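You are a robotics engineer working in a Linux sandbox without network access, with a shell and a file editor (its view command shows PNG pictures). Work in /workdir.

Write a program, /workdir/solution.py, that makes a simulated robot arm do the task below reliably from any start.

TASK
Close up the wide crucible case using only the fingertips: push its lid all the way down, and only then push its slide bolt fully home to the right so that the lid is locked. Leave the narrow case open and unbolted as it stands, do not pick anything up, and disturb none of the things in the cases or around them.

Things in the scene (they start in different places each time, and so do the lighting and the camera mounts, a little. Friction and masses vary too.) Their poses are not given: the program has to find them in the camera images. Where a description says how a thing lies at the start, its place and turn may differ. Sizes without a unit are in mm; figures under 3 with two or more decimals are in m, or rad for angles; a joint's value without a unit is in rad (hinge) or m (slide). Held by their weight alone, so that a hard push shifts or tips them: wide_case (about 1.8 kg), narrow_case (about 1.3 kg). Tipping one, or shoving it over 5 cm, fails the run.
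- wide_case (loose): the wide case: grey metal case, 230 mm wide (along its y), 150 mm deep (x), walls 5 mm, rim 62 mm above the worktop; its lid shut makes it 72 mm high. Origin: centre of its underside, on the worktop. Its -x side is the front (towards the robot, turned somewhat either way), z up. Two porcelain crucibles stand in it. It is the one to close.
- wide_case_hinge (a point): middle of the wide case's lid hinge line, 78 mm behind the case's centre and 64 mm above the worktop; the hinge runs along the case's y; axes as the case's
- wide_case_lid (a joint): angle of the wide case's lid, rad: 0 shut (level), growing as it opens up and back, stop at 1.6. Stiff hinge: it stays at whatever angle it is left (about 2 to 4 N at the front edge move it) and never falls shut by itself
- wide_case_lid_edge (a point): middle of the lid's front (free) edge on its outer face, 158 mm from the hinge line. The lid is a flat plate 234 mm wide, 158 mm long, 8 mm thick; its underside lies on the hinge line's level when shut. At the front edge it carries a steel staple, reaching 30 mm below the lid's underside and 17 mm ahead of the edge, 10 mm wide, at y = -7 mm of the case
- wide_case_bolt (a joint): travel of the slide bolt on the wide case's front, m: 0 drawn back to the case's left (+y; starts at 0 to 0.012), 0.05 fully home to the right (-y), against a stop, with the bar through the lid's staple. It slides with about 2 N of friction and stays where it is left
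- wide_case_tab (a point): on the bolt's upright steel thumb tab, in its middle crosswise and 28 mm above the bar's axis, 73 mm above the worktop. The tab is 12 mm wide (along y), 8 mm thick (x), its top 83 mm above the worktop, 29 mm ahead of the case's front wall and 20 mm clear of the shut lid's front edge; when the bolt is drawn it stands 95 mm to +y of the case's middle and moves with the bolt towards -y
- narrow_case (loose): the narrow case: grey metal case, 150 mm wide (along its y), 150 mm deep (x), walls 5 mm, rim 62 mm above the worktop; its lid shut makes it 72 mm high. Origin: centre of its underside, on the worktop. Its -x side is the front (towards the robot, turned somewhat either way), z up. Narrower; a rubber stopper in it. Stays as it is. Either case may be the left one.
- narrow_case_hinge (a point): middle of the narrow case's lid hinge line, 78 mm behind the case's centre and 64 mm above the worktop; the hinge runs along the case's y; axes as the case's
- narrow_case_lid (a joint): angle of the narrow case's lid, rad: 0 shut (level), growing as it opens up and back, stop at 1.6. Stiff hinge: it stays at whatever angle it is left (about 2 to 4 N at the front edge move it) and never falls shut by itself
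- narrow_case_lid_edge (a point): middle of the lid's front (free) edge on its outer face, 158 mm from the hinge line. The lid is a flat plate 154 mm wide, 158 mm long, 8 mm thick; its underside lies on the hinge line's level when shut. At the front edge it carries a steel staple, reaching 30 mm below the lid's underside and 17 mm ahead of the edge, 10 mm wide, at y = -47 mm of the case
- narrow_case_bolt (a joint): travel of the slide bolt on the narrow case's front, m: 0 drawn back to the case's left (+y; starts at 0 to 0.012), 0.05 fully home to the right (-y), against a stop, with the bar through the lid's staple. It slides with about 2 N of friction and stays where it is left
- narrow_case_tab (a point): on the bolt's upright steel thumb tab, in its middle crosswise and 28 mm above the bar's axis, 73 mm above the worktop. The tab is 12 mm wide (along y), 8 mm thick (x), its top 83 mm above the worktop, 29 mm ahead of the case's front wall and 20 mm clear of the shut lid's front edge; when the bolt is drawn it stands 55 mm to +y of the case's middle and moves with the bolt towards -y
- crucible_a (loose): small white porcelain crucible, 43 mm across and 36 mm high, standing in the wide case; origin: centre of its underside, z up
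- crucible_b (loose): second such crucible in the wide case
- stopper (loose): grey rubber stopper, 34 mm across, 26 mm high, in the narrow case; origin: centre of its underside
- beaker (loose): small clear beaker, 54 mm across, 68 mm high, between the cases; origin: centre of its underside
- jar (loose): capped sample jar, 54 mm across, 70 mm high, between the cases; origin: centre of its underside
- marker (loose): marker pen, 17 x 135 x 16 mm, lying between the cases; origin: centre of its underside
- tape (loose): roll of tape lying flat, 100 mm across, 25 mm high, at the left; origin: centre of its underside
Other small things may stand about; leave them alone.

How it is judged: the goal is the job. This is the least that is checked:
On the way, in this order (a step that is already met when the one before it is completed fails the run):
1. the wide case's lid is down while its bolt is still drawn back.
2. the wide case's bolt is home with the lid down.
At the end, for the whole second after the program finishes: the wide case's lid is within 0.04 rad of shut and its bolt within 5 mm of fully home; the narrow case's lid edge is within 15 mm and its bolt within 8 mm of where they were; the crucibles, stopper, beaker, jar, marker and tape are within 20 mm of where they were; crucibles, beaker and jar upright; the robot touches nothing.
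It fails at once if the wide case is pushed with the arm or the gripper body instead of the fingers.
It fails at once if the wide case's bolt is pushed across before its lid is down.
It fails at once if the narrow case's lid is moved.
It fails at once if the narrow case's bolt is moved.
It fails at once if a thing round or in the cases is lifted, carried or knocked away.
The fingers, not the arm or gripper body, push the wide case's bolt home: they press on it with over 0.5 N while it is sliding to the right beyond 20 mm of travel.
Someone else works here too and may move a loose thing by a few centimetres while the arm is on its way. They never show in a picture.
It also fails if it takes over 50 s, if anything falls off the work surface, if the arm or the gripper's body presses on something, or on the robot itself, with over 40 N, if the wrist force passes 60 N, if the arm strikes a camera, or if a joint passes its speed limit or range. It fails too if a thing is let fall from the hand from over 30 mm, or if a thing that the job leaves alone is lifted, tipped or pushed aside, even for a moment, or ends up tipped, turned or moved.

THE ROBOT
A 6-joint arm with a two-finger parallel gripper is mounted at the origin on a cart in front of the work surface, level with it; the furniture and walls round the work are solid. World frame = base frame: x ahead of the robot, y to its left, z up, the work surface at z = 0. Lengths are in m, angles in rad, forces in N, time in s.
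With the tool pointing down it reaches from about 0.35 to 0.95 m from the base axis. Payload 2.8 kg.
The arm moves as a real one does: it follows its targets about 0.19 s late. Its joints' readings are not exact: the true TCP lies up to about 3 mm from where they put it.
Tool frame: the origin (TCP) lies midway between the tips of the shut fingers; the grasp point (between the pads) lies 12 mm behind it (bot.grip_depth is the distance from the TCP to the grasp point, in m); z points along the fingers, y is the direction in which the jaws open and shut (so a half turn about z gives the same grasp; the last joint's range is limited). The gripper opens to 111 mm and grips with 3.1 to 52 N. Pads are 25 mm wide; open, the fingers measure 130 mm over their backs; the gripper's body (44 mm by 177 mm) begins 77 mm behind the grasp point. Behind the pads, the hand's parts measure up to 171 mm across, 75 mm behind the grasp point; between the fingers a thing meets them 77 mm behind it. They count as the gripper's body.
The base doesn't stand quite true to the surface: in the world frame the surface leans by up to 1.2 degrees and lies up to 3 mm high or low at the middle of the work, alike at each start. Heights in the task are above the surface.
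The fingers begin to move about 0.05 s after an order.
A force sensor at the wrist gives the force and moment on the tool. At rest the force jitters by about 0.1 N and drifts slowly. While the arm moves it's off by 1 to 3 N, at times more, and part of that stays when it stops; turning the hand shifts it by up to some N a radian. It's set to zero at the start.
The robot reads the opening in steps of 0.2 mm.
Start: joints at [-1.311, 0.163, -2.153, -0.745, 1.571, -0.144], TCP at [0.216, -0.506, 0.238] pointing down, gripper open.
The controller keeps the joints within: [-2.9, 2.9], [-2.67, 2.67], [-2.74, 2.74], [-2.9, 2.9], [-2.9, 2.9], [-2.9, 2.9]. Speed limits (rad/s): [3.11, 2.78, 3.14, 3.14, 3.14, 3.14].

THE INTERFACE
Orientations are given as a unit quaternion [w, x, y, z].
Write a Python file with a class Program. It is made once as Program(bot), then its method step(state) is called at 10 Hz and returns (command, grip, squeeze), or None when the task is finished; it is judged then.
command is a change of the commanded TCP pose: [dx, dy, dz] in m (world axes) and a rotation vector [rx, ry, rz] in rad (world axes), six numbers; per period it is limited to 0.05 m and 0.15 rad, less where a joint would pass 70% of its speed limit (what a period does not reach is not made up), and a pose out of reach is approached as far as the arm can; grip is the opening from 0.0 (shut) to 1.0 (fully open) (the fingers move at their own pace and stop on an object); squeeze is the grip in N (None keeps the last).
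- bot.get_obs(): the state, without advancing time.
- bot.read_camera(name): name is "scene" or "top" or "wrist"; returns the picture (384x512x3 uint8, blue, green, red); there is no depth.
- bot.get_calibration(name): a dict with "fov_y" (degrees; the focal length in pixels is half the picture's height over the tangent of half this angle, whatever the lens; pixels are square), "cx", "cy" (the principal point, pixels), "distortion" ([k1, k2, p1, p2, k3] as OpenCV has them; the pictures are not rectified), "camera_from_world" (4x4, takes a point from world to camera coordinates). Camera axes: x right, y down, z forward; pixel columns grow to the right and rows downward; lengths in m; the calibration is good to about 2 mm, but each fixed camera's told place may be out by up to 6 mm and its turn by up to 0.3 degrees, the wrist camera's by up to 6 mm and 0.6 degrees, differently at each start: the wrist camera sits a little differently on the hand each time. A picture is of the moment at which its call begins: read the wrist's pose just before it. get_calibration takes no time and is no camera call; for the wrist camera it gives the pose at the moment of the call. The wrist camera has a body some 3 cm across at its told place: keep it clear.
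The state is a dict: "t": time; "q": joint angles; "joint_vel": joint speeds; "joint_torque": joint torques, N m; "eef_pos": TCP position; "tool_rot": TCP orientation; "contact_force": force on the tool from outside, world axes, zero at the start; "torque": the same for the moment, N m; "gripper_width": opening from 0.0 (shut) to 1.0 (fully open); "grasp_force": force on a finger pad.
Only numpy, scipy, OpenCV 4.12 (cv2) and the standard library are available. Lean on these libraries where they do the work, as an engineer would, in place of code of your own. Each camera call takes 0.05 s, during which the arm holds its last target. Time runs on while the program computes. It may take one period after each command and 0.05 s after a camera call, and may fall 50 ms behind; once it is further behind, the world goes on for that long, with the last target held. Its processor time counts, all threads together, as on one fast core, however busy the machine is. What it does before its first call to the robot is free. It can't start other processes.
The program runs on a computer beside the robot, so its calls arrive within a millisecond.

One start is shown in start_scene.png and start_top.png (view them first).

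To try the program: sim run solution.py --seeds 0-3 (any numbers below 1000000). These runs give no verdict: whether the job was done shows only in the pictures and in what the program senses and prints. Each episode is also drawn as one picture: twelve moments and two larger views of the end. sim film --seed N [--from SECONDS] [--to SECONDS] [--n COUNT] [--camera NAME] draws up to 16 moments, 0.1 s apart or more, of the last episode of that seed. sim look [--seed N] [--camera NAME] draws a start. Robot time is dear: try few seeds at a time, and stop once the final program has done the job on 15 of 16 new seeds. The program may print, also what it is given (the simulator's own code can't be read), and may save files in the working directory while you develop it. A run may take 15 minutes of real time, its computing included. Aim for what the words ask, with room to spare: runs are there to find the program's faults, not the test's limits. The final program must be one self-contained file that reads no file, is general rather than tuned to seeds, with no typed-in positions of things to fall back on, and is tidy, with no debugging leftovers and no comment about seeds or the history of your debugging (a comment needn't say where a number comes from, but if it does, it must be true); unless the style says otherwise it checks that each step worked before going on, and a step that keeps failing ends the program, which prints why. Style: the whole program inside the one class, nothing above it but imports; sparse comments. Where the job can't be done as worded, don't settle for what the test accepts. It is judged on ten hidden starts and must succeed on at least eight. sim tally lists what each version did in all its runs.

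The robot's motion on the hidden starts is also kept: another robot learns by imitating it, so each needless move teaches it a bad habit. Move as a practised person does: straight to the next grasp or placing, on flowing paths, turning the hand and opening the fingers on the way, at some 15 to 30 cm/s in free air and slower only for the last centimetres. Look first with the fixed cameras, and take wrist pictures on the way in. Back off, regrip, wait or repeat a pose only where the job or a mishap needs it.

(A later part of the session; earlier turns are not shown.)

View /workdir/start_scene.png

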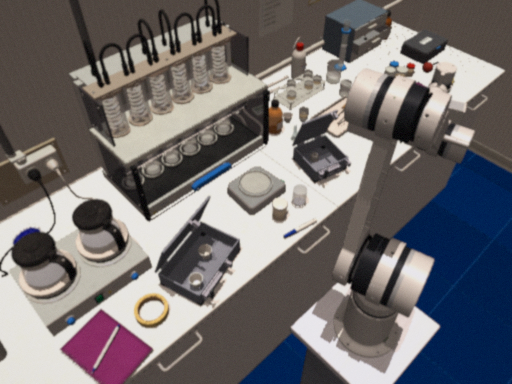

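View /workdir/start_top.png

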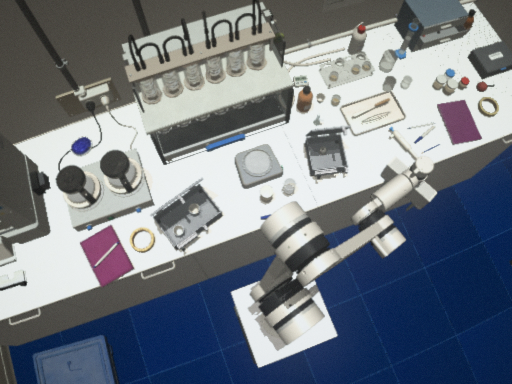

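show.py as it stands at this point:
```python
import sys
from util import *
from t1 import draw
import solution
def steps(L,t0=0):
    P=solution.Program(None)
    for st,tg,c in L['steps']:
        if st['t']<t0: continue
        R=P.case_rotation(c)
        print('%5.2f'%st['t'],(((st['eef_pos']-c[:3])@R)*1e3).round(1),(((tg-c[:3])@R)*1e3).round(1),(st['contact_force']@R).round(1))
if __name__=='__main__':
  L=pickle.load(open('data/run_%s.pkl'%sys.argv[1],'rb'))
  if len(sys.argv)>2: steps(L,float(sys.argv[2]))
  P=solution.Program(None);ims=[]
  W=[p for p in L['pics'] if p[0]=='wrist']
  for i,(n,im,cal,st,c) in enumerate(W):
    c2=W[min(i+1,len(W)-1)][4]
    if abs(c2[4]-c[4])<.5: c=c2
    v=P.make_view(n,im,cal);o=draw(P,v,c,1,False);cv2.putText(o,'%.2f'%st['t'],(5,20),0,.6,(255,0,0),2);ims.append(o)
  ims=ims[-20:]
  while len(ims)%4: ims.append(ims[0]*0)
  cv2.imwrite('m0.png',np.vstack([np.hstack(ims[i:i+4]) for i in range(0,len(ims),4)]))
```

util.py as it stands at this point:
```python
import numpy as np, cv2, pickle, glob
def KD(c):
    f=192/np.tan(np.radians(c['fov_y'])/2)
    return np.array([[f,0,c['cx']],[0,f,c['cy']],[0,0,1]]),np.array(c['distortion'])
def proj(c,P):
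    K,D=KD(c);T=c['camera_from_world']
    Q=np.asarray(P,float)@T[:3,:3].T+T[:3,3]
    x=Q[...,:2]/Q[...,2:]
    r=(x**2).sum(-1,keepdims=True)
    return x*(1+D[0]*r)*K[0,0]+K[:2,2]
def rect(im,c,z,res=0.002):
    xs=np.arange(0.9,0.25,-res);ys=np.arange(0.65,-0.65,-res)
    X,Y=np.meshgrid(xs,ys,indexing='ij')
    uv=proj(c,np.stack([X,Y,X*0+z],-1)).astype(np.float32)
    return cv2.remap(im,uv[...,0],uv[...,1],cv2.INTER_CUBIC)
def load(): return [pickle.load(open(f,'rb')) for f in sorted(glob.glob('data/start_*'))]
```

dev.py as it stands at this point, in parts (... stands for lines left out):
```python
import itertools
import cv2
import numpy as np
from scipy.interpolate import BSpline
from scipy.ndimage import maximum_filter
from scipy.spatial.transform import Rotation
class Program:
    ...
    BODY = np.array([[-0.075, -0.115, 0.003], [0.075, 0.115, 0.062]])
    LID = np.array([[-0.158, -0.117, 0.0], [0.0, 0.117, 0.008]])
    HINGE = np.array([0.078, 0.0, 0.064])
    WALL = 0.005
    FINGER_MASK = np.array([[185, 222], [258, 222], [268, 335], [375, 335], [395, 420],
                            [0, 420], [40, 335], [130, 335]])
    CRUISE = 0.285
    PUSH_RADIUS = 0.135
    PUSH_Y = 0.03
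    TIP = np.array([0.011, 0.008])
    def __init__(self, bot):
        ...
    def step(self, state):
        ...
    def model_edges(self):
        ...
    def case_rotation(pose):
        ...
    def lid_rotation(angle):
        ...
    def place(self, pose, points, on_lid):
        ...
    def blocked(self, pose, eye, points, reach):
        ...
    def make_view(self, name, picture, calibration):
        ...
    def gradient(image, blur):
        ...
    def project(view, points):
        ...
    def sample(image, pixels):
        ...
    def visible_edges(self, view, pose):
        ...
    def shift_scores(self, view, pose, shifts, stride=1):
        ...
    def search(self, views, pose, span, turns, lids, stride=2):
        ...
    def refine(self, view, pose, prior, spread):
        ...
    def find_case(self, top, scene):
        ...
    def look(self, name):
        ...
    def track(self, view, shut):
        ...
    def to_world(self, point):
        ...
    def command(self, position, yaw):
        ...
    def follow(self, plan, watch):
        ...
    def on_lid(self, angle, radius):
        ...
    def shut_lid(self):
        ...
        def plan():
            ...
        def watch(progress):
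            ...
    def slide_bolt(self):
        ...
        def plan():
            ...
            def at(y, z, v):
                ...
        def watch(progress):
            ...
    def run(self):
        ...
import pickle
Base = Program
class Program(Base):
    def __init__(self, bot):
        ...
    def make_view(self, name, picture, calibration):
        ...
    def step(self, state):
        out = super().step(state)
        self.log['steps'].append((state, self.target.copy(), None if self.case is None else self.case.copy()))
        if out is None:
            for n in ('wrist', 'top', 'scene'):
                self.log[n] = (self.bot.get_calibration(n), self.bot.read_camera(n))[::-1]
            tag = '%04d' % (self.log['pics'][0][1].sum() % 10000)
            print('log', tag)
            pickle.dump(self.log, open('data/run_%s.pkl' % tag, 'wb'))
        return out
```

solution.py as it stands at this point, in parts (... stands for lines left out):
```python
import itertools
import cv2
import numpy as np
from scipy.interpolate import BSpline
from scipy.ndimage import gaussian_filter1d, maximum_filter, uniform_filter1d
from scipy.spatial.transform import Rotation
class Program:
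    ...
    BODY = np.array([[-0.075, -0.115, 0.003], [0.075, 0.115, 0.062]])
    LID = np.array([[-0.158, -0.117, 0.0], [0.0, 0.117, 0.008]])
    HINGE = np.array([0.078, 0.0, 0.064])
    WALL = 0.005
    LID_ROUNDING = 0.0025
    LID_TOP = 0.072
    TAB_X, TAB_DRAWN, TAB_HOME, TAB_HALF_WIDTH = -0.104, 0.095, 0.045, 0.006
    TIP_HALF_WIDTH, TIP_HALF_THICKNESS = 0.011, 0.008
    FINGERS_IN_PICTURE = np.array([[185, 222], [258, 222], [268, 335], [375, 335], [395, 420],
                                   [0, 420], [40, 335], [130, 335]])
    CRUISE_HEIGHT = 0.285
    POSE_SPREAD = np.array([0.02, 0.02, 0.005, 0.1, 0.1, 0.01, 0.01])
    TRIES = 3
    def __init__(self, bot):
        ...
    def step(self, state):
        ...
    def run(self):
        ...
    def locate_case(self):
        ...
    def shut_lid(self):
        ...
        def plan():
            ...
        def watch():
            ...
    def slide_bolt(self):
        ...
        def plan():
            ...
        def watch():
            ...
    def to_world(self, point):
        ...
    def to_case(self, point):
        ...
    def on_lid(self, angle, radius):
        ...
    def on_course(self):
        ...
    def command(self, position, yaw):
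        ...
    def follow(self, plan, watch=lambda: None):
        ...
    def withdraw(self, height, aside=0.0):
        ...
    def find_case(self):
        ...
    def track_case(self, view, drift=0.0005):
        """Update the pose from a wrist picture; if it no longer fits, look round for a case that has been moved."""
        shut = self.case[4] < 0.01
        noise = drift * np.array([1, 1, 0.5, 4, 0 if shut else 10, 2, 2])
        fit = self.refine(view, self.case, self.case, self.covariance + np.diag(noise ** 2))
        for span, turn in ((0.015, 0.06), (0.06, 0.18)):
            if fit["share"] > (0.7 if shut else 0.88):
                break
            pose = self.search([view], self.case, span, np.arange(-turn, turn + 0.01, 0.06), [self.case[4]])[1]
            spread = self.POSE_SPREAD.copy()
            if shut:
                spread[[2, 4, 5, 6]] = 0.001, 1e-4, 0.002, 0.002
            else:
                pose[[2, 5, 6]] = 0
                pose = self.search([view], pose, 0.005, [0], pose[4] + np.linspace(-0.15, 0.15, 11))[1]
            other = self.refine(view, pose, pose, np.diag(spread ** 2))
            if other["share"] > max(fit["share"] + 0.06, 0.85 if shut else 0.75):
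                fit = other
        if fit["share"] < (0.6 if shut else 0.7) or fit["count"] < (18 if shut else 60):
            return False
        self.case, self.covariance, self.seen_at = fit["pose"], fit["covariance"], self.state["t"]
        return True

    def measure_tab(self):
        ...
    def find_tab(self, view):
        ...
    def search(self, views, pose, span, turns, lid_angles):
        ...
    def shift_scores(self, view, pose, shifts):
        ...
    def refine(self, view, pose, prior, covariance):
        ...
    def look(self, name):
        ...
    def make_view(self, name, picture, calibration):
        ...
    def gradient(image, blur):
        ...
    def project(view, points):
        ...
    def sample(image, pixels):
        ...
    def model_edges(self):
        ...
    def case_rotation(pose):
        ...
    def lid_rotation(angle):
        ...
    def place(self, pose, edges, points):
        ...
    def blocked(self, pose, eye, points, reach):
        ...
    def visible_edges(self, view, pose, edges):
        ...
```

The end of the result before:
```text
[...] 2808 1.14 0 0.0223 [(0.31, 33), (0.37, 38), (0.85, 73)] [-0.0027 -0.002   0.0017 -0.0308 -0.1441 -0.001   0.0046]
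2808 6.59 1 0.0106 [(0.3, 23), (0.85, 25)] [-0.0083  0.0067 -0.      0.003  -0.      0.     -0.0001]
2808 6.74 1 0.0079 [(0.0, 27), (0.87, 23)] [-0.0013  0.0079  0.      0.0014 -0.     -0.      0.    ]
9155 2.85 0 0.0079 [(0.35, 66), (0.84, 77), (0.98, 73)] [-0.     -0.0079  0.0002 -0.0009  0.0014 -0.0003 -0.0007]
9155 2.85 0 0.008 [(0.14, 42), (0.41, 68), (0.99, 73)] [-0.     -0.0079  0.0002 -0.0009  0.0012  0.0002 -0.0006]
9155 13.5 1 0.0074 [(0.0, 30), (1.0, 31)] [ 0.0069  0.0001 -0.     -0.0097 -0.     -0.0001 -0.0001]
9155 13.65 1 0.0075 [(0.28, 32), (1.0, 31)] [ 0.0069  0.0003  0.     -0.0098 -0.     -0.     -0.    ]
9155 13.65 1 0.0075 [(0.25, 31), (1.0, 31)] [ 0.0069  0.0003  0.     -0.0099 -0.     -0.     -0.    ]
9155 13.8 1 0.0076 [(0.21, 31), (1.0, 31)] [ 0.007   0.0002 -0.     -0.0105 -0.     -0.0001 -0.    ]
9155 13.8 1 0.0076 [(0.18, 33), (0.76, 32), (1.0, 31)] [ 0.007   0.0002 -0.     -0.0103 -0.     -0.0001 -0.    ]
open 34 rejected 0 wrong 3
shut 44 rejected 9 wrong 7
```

```bash
cd /workdir; sed -i 's/if fit\["share"\] > (0.7 if shut else 0.88):/if fit["share"] > (0.8 if shut else 0.88):/; s/fit\["count"\] < (18 if shut else 60)/fit["count"] < (18 if shut else 55)/' solution.py
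cat > wrap.txt <<'E'


import pickle
Base = Program
class Program(Base):
    def __init__(self, bot):
        np.set_printoptions(suppress=True, linewidth=200, precision=4)
        self.log = dict(steps=[], pics=[], tr=[], tabs=[])
        super().__init__(bot)
    def make_view(self, name, picture, calibration):
        self.log['pics'].append((name, picture, calibration, self.state, None if self.case is None else self.case.copy()))
        return super().make_view(name, picture, calibration)
    def track_case(self, *a, **k):
        old = self.case.copy()
        ok = super().track_case(*a, **k)
        self.log['tr'].append((self.state['t'], ok, self.case.copy()))
        if np.linalg.norm(old[:2] - self.case[:2]) > 0.004: print('jump %.2f' % self.state['t'], self.case - old)
        return ok
    def find_tab(self, view):
        y = super().find_tab(view)
        self.log['tabs'].append((y and round(float(y) * 1e3, 1), round(float(self.to_case(self.state['eef_pos'])[1]) * 1e3, 1)))
        return y
    def step(self, state):
        out = super().step(state)
        self.log['steps'].append((state, self.target.copy(), None if self.case is None else self.case.copy()))
        if out is None:
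            for n in ('wrist', 'top', 'scene'):
                self.log[n] = (self.bot.get_calibration(n), self.bot.read_camera(n))[::-1]
            tag = '%04d' % (self.log['pics'][0][1].sum() % 10000)
            tr = self.log['tr']
            op = [c for t, o, c in tr if c[4] > .01]; sh = [c for t, o, c in tr if c[4] < .01]
            print('log', tag, ''.join('+' if o else '-' for t, o, c in tr), 'open', op[-1] if op else None)
            if sh: print('lid slip mm', (sh[2] - op[-1])[[0,1,2,3]] * 1e3, 'bolt slip', (sh[-1] - sh[2])[[0,1,3]] * 1e3, 'touch %.1f' % (1e3 * (self.lid_height - (op[-1][:3] + self.case_rotation(op[-1]) @ [-.037, .03, .072])[2])))
            print('tabs', self.log['tabs'])
            pickle.dump(self.log, open('data/run_%s.pkl' % tag, 'wb'))
        return out
E
cat solution.py wrap.txt > dev.py; sim run dev.py --seeds 2-7
```

```text
seed 2: ran (13.25 s, 0.15 s of it while the program computed)
  peaks (forces smoothed over 0.04 s; joint_speed as a share of its limit): {'wrist_N': 18.91, 'joint_speed': 0.19}
  printed:
    jump 2.95 [-0.007  -0.0092  0.0004 -0.0051  0.0351 -0.0009  0.0003]
    The lid is shut and the bolt is home.
    log 9155 +++++++++++++++++++++++ open [ 0.587   0.1362  0.0019 -0.0093  1.2571  0.0009 -0.0001]
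    lid slip mm [-1.7637  0.8007  0.9881 -1.6302] bolt slip [ 0.8682 -1.0959  4.2926] touch 2.4
    tabs [(73.0, 88.8), (67.3, 83.0), (62.3, 78.0), (57.3, 73.1), (53.0, 68.7), (49.8, 65.4), (47.0, 62.8), (44.3, 70.4)]
seed 3: ran (12.11 s, 0.21 s of it while the program computed)
  peaks (forces smoothed over 0.04 s; joint_speed as a share of its limit): {'wrist_N': 19.94, 'joint_speed': 0.29}
  printed:
    jump 1.26 [-0.0064  0.0001  0.0004 -0.0211  0.0242  0.0019  0.0004]
    The lid is shut and the bolt is home.
    log 3814 -++++++++++++++++++++++ open [ 0.4582 -0.4809  0.0014  0.0926  1.3079  0.0055  0.0153]
    lid slip mm [ 0.1589 -0.4606 -0.1944  3.7219] bolt slip [-0.1344 -0.5026  1.7333] touch -3.6
    tabs [(73.8, 88.5), (68.3, 82.8), (62.8, 77.5), (57.5, 72.3), (53.3, 68.0), (49.8, 64.5), (47.0, 61.7), (44.5, 70.0)]
seed 4: ran (13.04 s, 0.14 s of it while the program computed)
  peaks (forces smoothed over 0.04 s; joint_speed as a share of its limit): {'wrist_N': 28.89, 'joint_speed': 0.2}
  printed:
    jump 2.84 [ 0.0038 -0.0031  0.0002  0.0044 -0.0209  0.0013 -0.0013]
    The lid is shut and the bolt is home.
    log 6349 +++++++++++++++++++++++ open [ 0.498   0.1899 -0.0002 -0.4573  1.276   0.0132  0.0124]
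    lid slip mm [ 0.2082  1.0367  0.0604 -2.1103] bolt slip [-0.1155 -0.7605  1.3278] touch 4.1
    tabs [(74.5, 89.1), (68.8, 83.4), (63.5, 78.1), (58.3, 72.9), (53.8, 68.4), (50.3, 65.0), (47.5, 62.3), (44.3, 69.1)]
seed 5: ran (11.12 s, 0.17 s of it while the program computed)
  peaks (forces smoothed over 0.04 s; joint_speed as a share of its limit): {'wrist_N': 17.88, 'joint_speed': 0.26}
  printed:
    jump 0.97 [-0.0019 -0.0069 -0.0102 -0.0178  0.014  -0.0044 -0.0072]
    The lid is shut and the bolt is home.
    log 7199 ++++++++++++++++++++++++ open [ 0.4554 -0.4689 -0.0048 -0.0899  1.14    0.003  -0.0017]
    lid slip mm [-0.686   0.4053  0.3355  0.2504] bolt slip [ 0.3858 -0.4981  0.2703] touch 3.6
    tabs [(72.5, 88.6), (66.5, 82.8), (61.5, 77.7), (56.5, 72.7), (52.5, 68.7), (49.3, 65.5), (46.8, 63.0), (44.3, 71.5)]
seed 6: ran (13.57 s, 0.12 s of it while the program computed)
  peaks (forces smoothed over 0.04 s; joint_speed as a share of its limit): {'wrist_N': 31.01, 'joint_speed': 0.22}
  printed:
    jump 2.72 [-0.0074 -0.004   0.0058 -0.0131  0.0549  0.0044  0.0025]
    The lid is shut and the bolt is home.
    log 5091 ++++++++++++++++++++++++ open [ 0.4338  0.1854  0.0081  0.0539  1.1222  0.0092 -0.0016]
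    lid slip mm [ 0.6618 -0.0633  1.3306 -4.2601] bolt slip [-0.2301 -0.7902  3.6978] touch -3.7
    tabs [(72.5, 88.9), (66.0, 83.1), (61.3, 78.0), (56.5, 73.2), (52.5, 69.1), (49.3, 65.9), (46.5, 63.4), (43.8, 68.2)]
seed 7: ran (11.6 s, 0.25 s of it while the program computed)
  peaks (forces smoothed over 0.04 s; joint_speed as a share of its limit): {'wrist_N': 23.4, 'joint_speed': 0.17}
  printed:
    jump 1.35 [-0.0051 -0.0036  0.008  -0.0012  0.0228  0.0011 -0.0015]
    The lid is shut and the bolt is home.
    log 9378 -+++++++++++++++++++++++ open [ 0.4616 -0.4321 -0.0002 -0.3068  0.9994  0.0036  0.0054]
    lid slip mm [1.2531 1.2356 0.1531 0.8633] bolt slip [ 0.6937 -0.5496  0.14  ] touch -0.9
    tabs [(75.5, 88.4), (69.8, 82.7), (64.5, 77.3), (59.0, 71.9), (54.3, 67.2), (50.8, 63.6), (47.8, 60.7), (44.5, 68.4)]
seed 2 drawn, picture: /workdir/pics/film_25_2.png
seed 3 drawn, picture: /workdir/pics/film_25_3.png
seed 4 drawn, picture: /workdir/pics/film_25_4.png
seed 5 drawn, picture: /workdir/pics/film_25_5.png
seed 6 drawn, picture: /workdir/pics/film_25_6.png
seed 7 drawn, picture: /workdir/pics/film_25_7.png
6 run
```

View /workdir/pics/film_25_4.png

```bash
cd /workdir; python3 show.py 6349 0; python3 show.py 5091 4 | head -40
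```

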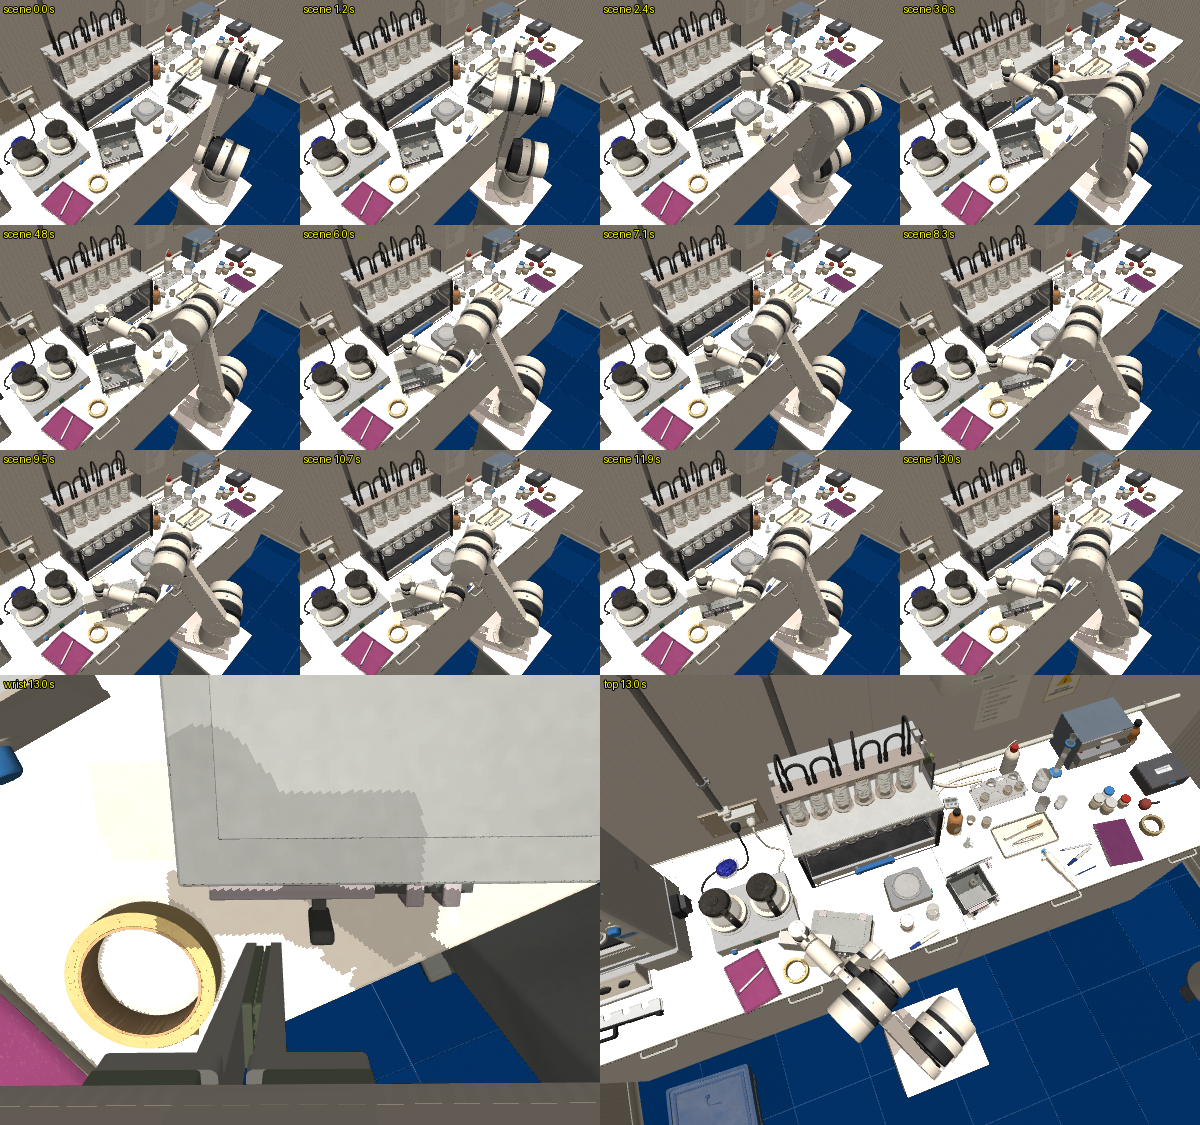

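```text
 0.00 [  62.5 -749.1  238. ] [  62.7 -736.1  241.8] [0. 0. 0.]
 0.34 [  62.4 -749.1  238. ] [  63.  -721.7  245.7] [ 0.2 -0.3 -0.5]
 0.44 [  63.6 -747.1  241.3] [  63.4 -701.3  250.7] [-0.2 -0.6  0.4]
 0.54 [  63.7 -735.   244.4] [  63.9 -675.   256.4] [-0.7 -0.7 -1.3]
 0.64 [  64. -717.  249.] [  64.5 -645.8  261.9] [ 0.6 -1.1  0.4]
 0.74 [  64.8 -695.1  254.7] [  65.1 -616.9  266.6] [-0.4 -0.5 -0.2]
 0.84 [  65.7 -669.1  260.5] [  65.7 -588.1  270.5] [0.7 1.2 0.1]
 0.94 [  66.6 -641.1  266.2] [  66.2 -559.4  273.9] [-0.1  1.8 -1.6]
 1.04 [  67.4 -612.4  271. ] [  66.8 -531.1  276.7] [-0.3  0.7 -0.1]
 1.14 [  68.1 -583.8  275. ] [  67.3 -503.1  279. ] [-0.9  1.   0.4]
 1.24 [  68.7 -555.2  278.3] [  67.9 -475.5  280.8] [1.6 0.1 0.5]
 1.34 [  69.3 -526.9  281. ] [  68.4 -448.2  282.3] [2.1 0.7 0.2]
 1.44 [  69.9 -499.   283.2] [  69.  -421.4  283.4] [ 2.7  1.6 -1.6]
 1.54 [  70.5 -471.4  285. ] [  69.5 -395.   284.2] [ 1.3 -1.2 -1.5]
 1.64 [  71.1 -444.2  286.5] [  70.  -369.1  284.8] [ 0.2 -1.1  0.7]
 1.74 [  71.6 -417.5  287.6] [  70.5 -343.6  285.1] [ 0.5 -0.5 -1.4]
 1.84 [  71.6 -391.   287.8] [  71.  -318.5  285.1] [2.  0.9 0.5]
 1.94 [  70.5 -365.   287.6] [  71.5 -293.9  285.1] [ 1.  -1.4  1.5]
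 2.04 [  68.8 -339.5  287.3] [  72.  -269.7  285.1] [ 0.2 -0.3  0.9]
 2.14 [  68.5 -314.7  287.2] [  72.5 -245.9  285.1] [-1.8  2.4  0.5]
 2.24 [  67.9 -290.4  286.1] [  72.9 -222.7  285.1] [-0.1 -0.8  0. ]
 2.34 [  68.  -266.6  285.7] [  73.4 -199.9  285.1] [ 0.1  0.2 -0.3]
 2.44 [  68.5 -243.3  285.9] [  73.8 -177.6  285.1] [ 0.5 -0.3  0.4]
 2.54 [  69.  -220.4  286.1] [  74.2 -155.8  285.1] [-0.7 -0.9  0.4]
 2.64 [  69.5 -197.9  286.2] [  74.7 -134.6  285.1] [ 0.1 -0.3  2.2]
 2.74 [  70.  -175.9  286.3] [  75.1 -113.9  285.1] [-0.4  0.5  0.5]
 2.84 [  65.1 -153.1  286.4] [ 71.5 -83.9 285.1] [ 0.6  1.7 -0.1]
 2.99 [  65.3 -124.4  286.3] [ 72.4 -56.  285.3] [-0.   1.3 -0.7]
 3.14 [ 66.2 -96.4 287.2] [ 73.1 -29.6 285.2] [-0.7  1.1  1.1]
 3.29 [ 67.7 -68.  287.6] [ 73.5  -6.3 285. ] [1.1 0.7 0.5]
 3.44 [ 69.3 -41.1 288.1] [ 76.4  12.7 281.5] [2.6 0.7 0.1]
 3.59 [ 71.1 -15.8 288.5] [ 77.1  25.6 269.8] [0.6 1.6 0.6]
 3.74 [ 73.4   5.1 284.7] [ 77.2  30.  253.9] [0.9 0.4 0.8]
 3.89 [ 73.9  19.2 272.4] [ 76.9  30.2 237.8] [-0.3 -0.  -0.7]
 4.04 [ 77.1  28.3 260.7] [ 76.   30.2 222.6] [ 0.  -0.8 -2. ]
 4.19 [ 79.1  31.3 247.1] [ 74.9  30.1 213.2] [ 1.1 -1.4 -0.4]
 4.29 [ 78.7  31.2 235.9] [ 72.1  30.  205. ] [ 0.6 -0.  -2.2]
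 4.39 [ 77.9  31.1 224.5] [ 66.2  30.  200. ] [ 0.2 -0.2 -0.7]
 4.49 [ 75.8  30.9 214.3] [ 59.2  30.  196.3] [ 0.3  0.3 -1. ]
 4.59 [ 71.1  30.2 205.9] [ 51.4  30.  193.5] [ 0.4  1.  -0.8]
 4.69 [ 64.8  30.  200.5] [ 42.3  30.  189.8] [1.4 0.1 0.2]
 4.79 [ 57.7  30.  195.7] [ 31.8  30.  184.5] [ 2.7 -1.   4.6]
 4.89 [ 49.3  29.9 190.5] [ 19.5  30.  176.7] [2.1 1.9 3.4]
 4.99 [ 39.5  29.7 186.2] [  7.1  30.  166.6] [2.  0.6 2.1]
 5.09 [ 28.5  29.8 181.4] [ -4.  30. 155.] [1.8 2.3 0. ]
 5.19 [ 16.9  30.  175.5] [-13.6  30.  142.2] [ 2.2 -0.5 -1.1]
 5.29 [  6.   30.6 168.8] [-21.5  30.  128.4] [ 2.  -0.9  1.7]
 5.39 [ -4.3  31.  157.8] [-27.   30.  115.2] [-0.9 -1.1  3. ]
 5.49 [-13.5  31.1 144.7] [-30.5  30.  104.8] [0.4 0.2 1.5]
 5.59 [-21.   31.1 131. ] [-32.9  30.   97.3] [-0.1  2.   2.5]
 5.69 [-26.4  30.8 118.3] [-34.7  30.   91.8] [0.4 0.8 2.4]
 5.79 [-30.2  30.7 108.2] [-35.9  30.1  87.9] [0.2 1.4 2.4]
 5.89 [-32.5  30.6 100.7] [-36.7  30.1  85.2] [1.1 0.3 0.7]
 5.99 [-34.1  30.4  94.6] [-37.1  30.1  83.3] [1.5 0.7 1.1]
 6.09 [-35.4  30.   89.7] [-37.2  30.1  81.9] [1.4 1.2 0.7]
 6.19 [-36.2  29.9  86.5] [-37.2  30.1  80.9] [0.8 0.7 1. ]
 6.29 [-36.6  29.8  84.4] [-37.1  30.   79.9] [1.1 0.4 1.3]
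 6.39 [-36.7  29.8  82.9] [-37.1  30.   78.9] [1.3 0.3 1.4]
 6.49 [-36.8  29.8  81.7] [-37.1  30.   77.9] [0.6 1.  1.3]
 6.59 [-36.8  29.8  80.6] [-37.1  30.   76.9] [-0.4  1.1  1.2]
 6.69 [-36.9  29.8  79.4] [-37.1  30.   75.9] [0.1 1.  1.2]
 6.79 [-36.9  29.7  78.3] [-37.   30.   74.9] [-0.5  1.   0.9]
 6.89 [-36.9  29.7  77.2] [-37.   30.   73.9] [-0.4  1.2  1.5]
 6.99 [-36.9  29.7  76.2] [-37.   30.   72.9] [-1.9 -0.5  6.3]
 7.09 [-36.5  30.1  76.1] [-37.3  30.3  78.8] [-7.8 -6.9 19.9]
 7.19 [-36.1  30.4  76. ] [-39.5  33.2  90.2] [-9.  -7.9 27.2]
 7.29 [-36.2  30.4  76.2] [-45.6  41.2 102. ] [ 1.4 -1.5  8.5]
 7.39 [-40.   29.2  77.7] [-53.4  51.9 109.2] [ 0.8 -0.5 -1.1]
 7.49 [-45.3  32.   86.2] [-61.8  63.2 113.1] [-0.3 -0.9  0.5]
 7.59 [-50.3  40.9  97.6] [-70.   74.5 115. ] [-0.2 -0.9  1.7]
 7.69 [-56.9  50.5 105. ] [-81.6  89.8 115.9] [0.7 0.9 1.5]
 7.84 [-67.1  66.8 111.7] [-92.5 104.9 115.7] [ 0.7 -0.1  0.2]
 7.99 [-77.6  83.2 115.5] [-102.   118.1  111.6] [-0.7  1.5 -0.7]
 8.14 [-87.9 100.1 119.6] [-105.5  123.1  100.1] [ 0.8 -1.   1. ]
 8.29 [-98.  113.3 115.3] [-105.3  123.    88.8] [0.3 1.  1.2]
 8.44 [-105.   118.7  102.7] [-105.2  123.    80.7] [-1.   0.2 -0.1]
 8.59 [-105.6  121.2   91.5] [-105.1  120.1   77. ] [ 0.2 -0.9 -1.1]
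 8.69 [-104.9  122.2   85.9] [-105.1  115.7   76. ] [ 0.9  0.6 -0.4]
 8.79 [-104.   123.3   82.1] [-105.1  111.5   75.7] [0.4 0.6 0. ]
 8.89 [-105.2  121.6   79.4] [-105.1  107.3   75.5] [0.4 1.1 0.3]
 8.99 [-107.3  117.2   77.2] [-105.1  103.1   75.3] [ 0.3  0.7 -0.3]
 9.09 [-107.1  111.7   75.2] [-105.1   99.    75.1] [ 0.5 -0.   1.1]
 9.19 [-106.5  106.4   73.4] [-105.    94.7   74.9] [-2.2  2.6  2.6]
 9.29 [-106.1  101.8   73.3] [-105.    90.4   74.7] [-1.2  2.7 -0.9]
 9.39 [-105.6   97.5   74.2] [-105.    86.2   74.5] [-0.4  2.8 -1.6]
 9.49 [-105.1   93.4   74.9] [-105.    82.    74.3] [-0.4  2.9 -1.4]
 9.59 [-105.1   89.1   75. ] [-105.1   76.3   74. ] [-1.6  2.  -0.8]
 9.74 [-105.3   83.4   75. ] [-105.1   71.1   73.8] [-1.7  1.9  0.2]
 9.89 [-104.9   78.1   75. ] [-105.    66.9   73.6] [-2.3  1.4  1.8]
10.04 [-104.5   72.9   74.8] [-105.    63.8   73.3] [-2.4  1.6  1.2]
10.19 [-104.2   68.4   74.6] [-104.9   61.4   73.1] [-1.1  2.8  2.6]
10.34 [-104.1   65.    74.3] [-104.9   59.6   72.9] [0.3 2.  2.2]
10.49 [-104.2   62.3   73.9] [-104.9   58.8   72.7] [0.9 1.8 2.2]
10.64 [-104.4   60.2   73.6] [-104.9   58.8   72.7] [1.2 2.1 2.1]
10.74 [-104.6   59.5   73.6] [-104.9   58.8   72.7] [0.1 3.4 2.3]
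10.84 [-104.7   59.    73.6] [-105.    63.8   75.7] [0.1 3.8 2.9]
10.94 [-104.7   58.9   73.6] [-105.1   67.9   85.2] [-0.2  4.   1.4]
11.04 [-104.8   58.7   74.2] [-105.3   69.6   95.1] [ 1.2  3.  -1.3]
11.14 [-104.4   59.2   77.1] [-105.4   70.4  103.7] [ 0.9  0.3 -0.3]
11.24 [-103.1   63.2   86.7] [-105.5   70.8  111.1] [-0.6 -0.3  0. ]
11.34 [-102.9   65.6   96.8] [-105.6   70.9  117.3] [-0.9 -0.2 -0.6]
11.44 [-103.    66.8  105.5] [-105.7   70.9  119.7] [-0.2  0.8 -0.1]
11.54 [-103.7   69.1  112.6] [-105.9   71.8  119.4] [-0.5  0.9 -1. ]
 4.07 [ 58.8  29.8 249.2] [ 53.3  30.1 209.4] [-1.1 -0.2  0.2]
 4.22 [ 58.7  30.7 233.3] [ 50.9  30.  201. ] [-0.2  0.6  0.1]
 4.32 [ 58.4  30.9 223.4] [ 45.9  30.  195. ] [-0.5  0.4  0.7]
 4.42 [ 56.5  30.7 212.5] [ 39.6  30.  190.3] [-1.3  1.2 -0.5]
 4.52 [ 52.8  30.5 203.6] [ 32.2  30.  186.3] [-0.9 -0.8  0.1]
 4.62 [ 46.5  30.2 196.5] [ 23.6  30.  180.9] [-0.2  0.   0.1]
 4.72 [ 38.9  30.  190.7] [ 13.2  30.  173.3] [-0.6  0.4  0.5]
 4.82 [ 31.   29.9 185. ] [  1.8  30.  162.7] [1.3 0.4 3.3]
 4.92 [ 21.6  29.8 178.7] [ -8.5  30.  150.5] [1.  0.4 2.3]
 5.02 [ 11.8  30.  172.5] [-17.3  30.  137.2] [ 0.9 -0.3  3.2]
 5.12 [  1.9  30.2 163.4] [-24.3  30.  122.9] [ 1.3 -1.   2.2]
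 5.22 [ -7.7  30.3 151.2] [-28.8  30.  110.5] [-2.1  0.2  1.5]
 5.32 [-16.   30.3 137.5] [-31.6  30.  101.4] [-0.4 -0.1  1.6]
 5.42 [-22.6  30.2 123.7] [-33.6  30.   94.8] [-0.7 -0.9  1.1]
 5.52 [-27.6  30.1 111.7] [-35.1  30.1  90.1] [-0.9  0.5  3.2]
 5.62 [-31.   30.  102.5] [-36.1  30.1  86.6] [-0.9  1.4  2.5]
 5.72 [-33.1  30.   96. ] [-36.7  30.1  84.3] [-0.9  0.8  2. ]
 5.82 [-34.4  30.   91.5] [-37.   30.1  82.7] [-1.   0.3  1.5]
 5.92 [-35.3  29.9  88.1] [-37.   30.1  81.5] [0.5 0.6 1. ]
 6.02 [-36.   29.9  85.6] [-37.   30.1  80.5] [0.2 0.3 0.8]
 6.12 [-36.3  29.8  83.8] [-37.   30.1  79.5] [-0.1  0.7  1.3]
 6.22 [-36.6  29.8  82.4] [-37.   30.1  78.5] [-0.2  1.4  1.6]
 6.32 [-36.7  29.7  81.2] [-37.   30.   77.5] [-0.3  1.6  1.1]
 6.42 [-36.8  29.7  80. ] [-37.   30.   76.5] [-1.1  1.2  1.5]
 6.52 [-37.   29.7  78.9] [-37.   30.   75.5] [-1.6  0.7  0.9]
 6.62 [-37.   29.6  77.8] [-37.   30.   74.5] [-1.6  0.1  0.9]
 6.72 [-37.   29.6  76.8] [-37.   30.   73.5] [-1.6  0.3  1.3]
 6.82 [-37.   29.6  75.8] [-37.   30.   72.5] [-1.4  0.1  1.5]
 6.92 [-37.   29.6  74.8] [-37.   30.   71.5] [-1.8 -0.3  1.5]
 7.02 [-36.9  29.6  73.8] [-37.   30.   70.5] [-1.9  0.1  1.5]
 7.12 [-36.9  29.6  72.8] [-37.   30.   69.5] [-2.   0.6  1.4]
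 7.22 [-36.9  29.6  71.8] [-37.   30.   68.5] [-1.8  0.   1.3]
 7.32 [-36.9  29.6  70.8] [-37.   30.   67.5] [-2.   0.6  1.8]
 7.42 [-36.9  29.6  69.8] [-37.   29.9  66.5] [-1.6  0.5  1.7]
 7.52 [-36.9  29.6  68.8] [-37.   29.9  65.5] [-1.8 -0.4  1.3]
 7.62 [-36.6  29.7  68.3] [-37.2  30.3  71.4] [-11.3  -2.3  19.6]
 7.72 [-36.1  29.8  68.2] [-39.3  33.2  82.8] [-13.4  -2.2  30.2]
 7.82 [-36.3  29.8  68.5] [-45.1  41.4  94.6] [4.2 0.5 3.7]
 7.92 [-40.1  30.5  71.2] [-52.9  52.1 101.8] [-0.6 -0.9 -0.8]
 8.02 [-42.9  35.3  81.7] [-61.1  63.4 105.7] [ 0.4 -0.4 -1.2]
```

```bash
cd /workdir; sim run dev.py --seeds 8-15 | grep -v drawn | tee out.txt
cat > diff.py <<'E'
from util import *
import sys,re
tags=re.findall(r'log (\d+)',open(sys.argv[1]).read());o=[]
for t in tags:
    L=pickle.load(open('data/run_%s.pkl'%t,'rb'));a=rect(*L['pics'][0][1:3],.03,.0022)[50:];b=rect(*L['top'],.03,.0022)[50:]
    a=cv2.cvtColor(a,6);b=cv2.cvtColor(b,6);im=np.dstack([b,b,a]);cv2.putText(im,t,(5,20),0,.6,(0,200,0),2);o.append(im)
while len(o)%3:o.append(o[0]*0)
cv2.imwrite('m0.png',np.vstack([np.hstack(o[i:i+3]) for i in range(0,len(o),3)]))
E
echo "log 9155 log 3814 log 6349 log 7199 log 5091 log 9378" >> out.txt; python3 diff.py out.txt
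```

View /workdir/m0.png

```text
seed 8: ran (13.71 s, 0.16 s of it while the program computed)
  peaks (forces smoothed over 0.04 s; joint_speed as a share of its limit): {'wrist_N': 25.35, 'joint_speed': 0.21}
  printed:
    jump 2.86 [-0.0069  0.0004  0.0026 -0.0116  0.0373  0.001   0.0009]
    The lid is shut and the bolt is home.
    log 5028 ++++++++++++++++++++++++ open [ 0.4837  0.183   0.0056  0.3228  1.2855 -0.0045  0.0165]
    lid slip mm [-1.3916 -0.3183  0.7235  3.4274] bolt slip [ 0.7406 -0.9359 -2.392 ] touch -1.7
    tabs [(76.3, 89.0), (70.3, 83.1), (64.5, 77.4), (59.3, 72.0), (54.5, 67.2), (50.5, 63.4), (47.5, 60.4), (44.5, 65.8)]
seed 9: ran (12.02 s, 0.17 s of it while the program computed)
  peaks (forces smoothed over 0.04 s; joint_speed as a share of its limit): {'wrist_N': 21.57, 'joint_speed': 0.24}
  printed:
    jump 1.32 [-0.0027 -0.0073 -0.0013 -0.017   0.0273  0.002   0.0005]
    jump 1.47 [ 0.0017 -0.0056  0.0015  0.0055 -0.0007 -0.0045  0.0007]
    The lid is shut and the bolt is home.
    log 2340 -+++++++++++++++++++++++ open [ 0.4654 -0.4462 -0.0007  0.0736  1.4092  0.0047  0.009 ]
    lid slip mm [-1.5325  0.7114  1.1734  5.8976] bolt slip [ 0.4515 -0.8721  0.312 ] touch -0.9
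    tabs [(71.5, 88.9), (66.0, 83.3), (61.0, 78.3), (56.3, 73.6), (52.0, 69.4), (48.8, 66.2), (46.5, 63.7), (44.0, 72.8)]
seed 10: ran (12.72 s, 0.17 s of it while the program computed)
  peaks (forces smoothed over 0.04 s; joint_speed as a share of its limit): {'wrist_N': 25.65, 'joint_speed': 0.2}
  printed:
    jump 2.57 [-0.0048 -0.0016  0.0006 -0.0035  0.0045  0.0075  0.0006]
    The lid is shut and the bolt is home.
    log 1124 ++++++++++++++++++++++++ open [ 0.485   0.1203  0.0002 -0.1133  1.1062  0.0096 -0.0017]
    lid slip mm [-0.3694 -0.1016  0.8746 -1.8036] bolt slip [-0.2567 -0.7     4.2135] touch 3.7
    tabs [(78.5, 89.1), (72.8, 83.2), (66.5, 77.2), (60.8, 71.2), (55.5, 66.1), (51.5, 62.1), (48.5, 59.1), (44.3, 62.2)]
seed 11: ran (12.86 s, 0.16 s of it while the program computed)
  peaks (forces smoothed over 0.04 s; joint_speed as a share of its limit): {'wrist_N': 23.93, 'joint_speed': 0.2}
  printed:
    The lid is shut and the bolt is home.
    log 4725 ++++++++++---++++++---+ open [ 0.5212  0.1381  0.0008 -0.1224  1.0953 -0.0011 -0.0072]
    lid slip mm [ -2.834    1.1987   1.086  -19.6434] bolt slip [-1.5039  0.9953 28.1633] touch 3.8
    tabs [(72.5, 89.4), (66.3, 83.5), (61.0, 78.1), (56.3, 73.2), (52.3, 69.3), (49.3, 66.3), (46.8, 63.8), (43.0, 69.5)]
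seed 12: ran (12.37 s, 0.27 s of it while the program computed)
  peaks (forces smoothed over 0.04 s; joint_speed as a share of its limit): {'wrist_N': 19.26, 'joint_speed': 0.17}
  printed:
    jump 1.52 [-0.0043 -0.0047  0.0081 -0.0019  0.0078  0.0017  0.0013]
    The lid is shut and the bolt is home.
    log 4007 +++++++++++++++++++++++ open [ 0.4702 -0.3631  0.0023 -0.0309  1.4242  0.0087 -0.0001]
    lid slip mm [ 0.0417 -0.6333  0.5231  0.3092] bolt slip [ 0.3425 -0.4694 -0.5579] touch -2.8
    tabs [(74.5, 88.5), (68.8, 82.8), (63.3, 77.3), (58.0, 72.0), (53.3, 67.4), (49.8, 64.0), (47.3, 61.3), (44.3, 67.5)]
seed 13: ran (11.77 s, 0.17 s of it while the program computed)
  peaks (forces smoothed over 0.04 s; joint_speed as a share of its limit): {'wrist_N': 22.6, 'joint_speed': 0.16}
  printed:
    jump 1.17 [-0.0054 -0.0031 -0.0003 -0.0004  0.0202 -0.0024 -0.0001]
    jump 1.32 [-0.0027 -0.0056  0.0007 -0.0003  0.0437  0.002   0.0006]
    The lid is shut and the bolt is home.
    log 3576 +++++++++++++++++++++++ open [ 0.4756 -0.3863  0.0009 -0.5281  1.1411 -0.0043 -0.0019]
    lid slip mm [-0.7135  2.2171  0.5763 -1.7646] bolt slip [ 0.1723 -0.2393  1.46  ] touch -1.1
    tabs [(71.0, 89.0), (65.0, 83.1), (60.3, 78.3), (56.0, 73.9), (52.0, 70.0), (49.0, 67.1), (46.8, 64.7), (44.0, 72.2)]
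seed 14: ran (11.6 s, 0.15 s of it while the program computed)
  peaks (forces smoothed over 0.04 s; joint_speed as a share of its limit): {'wrist_N': 22.76, 'joint_speed': 0.3}
  printed:
    jump 1.05 [-0.0026 -0.014   0.0017 -0.0447  0.0292  0.0017 -0.0051]
    The lid is shut and the bolt is home.
    log 6231 ++++++++++++++++++++++++ open [ 0.457  -0.3991 -0.0003  0.1855  1.0735  0.0106 -0.0013]
    lid slip mm [ 0.197  -0.8099  0.1079  1.6792] bolt slip [ 0.2619 -0.3561  1.9373] touch -0.5
    tabs [(72.5, 88.5), (66.8, 82.9), (61.5, 77.7), (56.5, 72.6), (52.5, 68.5), (49.3, 65.4), (46.8, 62.8), (44.3, 69.8)]
seed 15: ran (13.43 s, 0.13 s of it while the program computed)
  peaks (forces smoothed over 0.04 s; joint_speed as a share of its limit): {'wrist_N': 25.17, 'joint_speed': 0.19}
  printed:
    jump 2.63 [ 0.0017  0.0042  0.0054  0.0009 -0.0264  0.0046  0.    ]
    The lid is shut and the bolt is home.
    log 7617 +++++++++++++++++++++++++ open [ 0.5215  0.1199  0.0054 -0.0253  1.0829  0.0044  0.0077]
    lid slip mm [ 0.2911  0.3945  0.9466 -3.7526] bolt slip [ 1.3076 -1.2371  0.9542] touch -1.7
    tabs [(81.0, 90.0), (75.5, 84.5), (69.0, 78.0), (62.3, 71.2), (56.5, 65.5), (52.0, 61.1), (48.8, 57.8), (46.3, 55.3), (44.0, 61.0)]
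8 run
```

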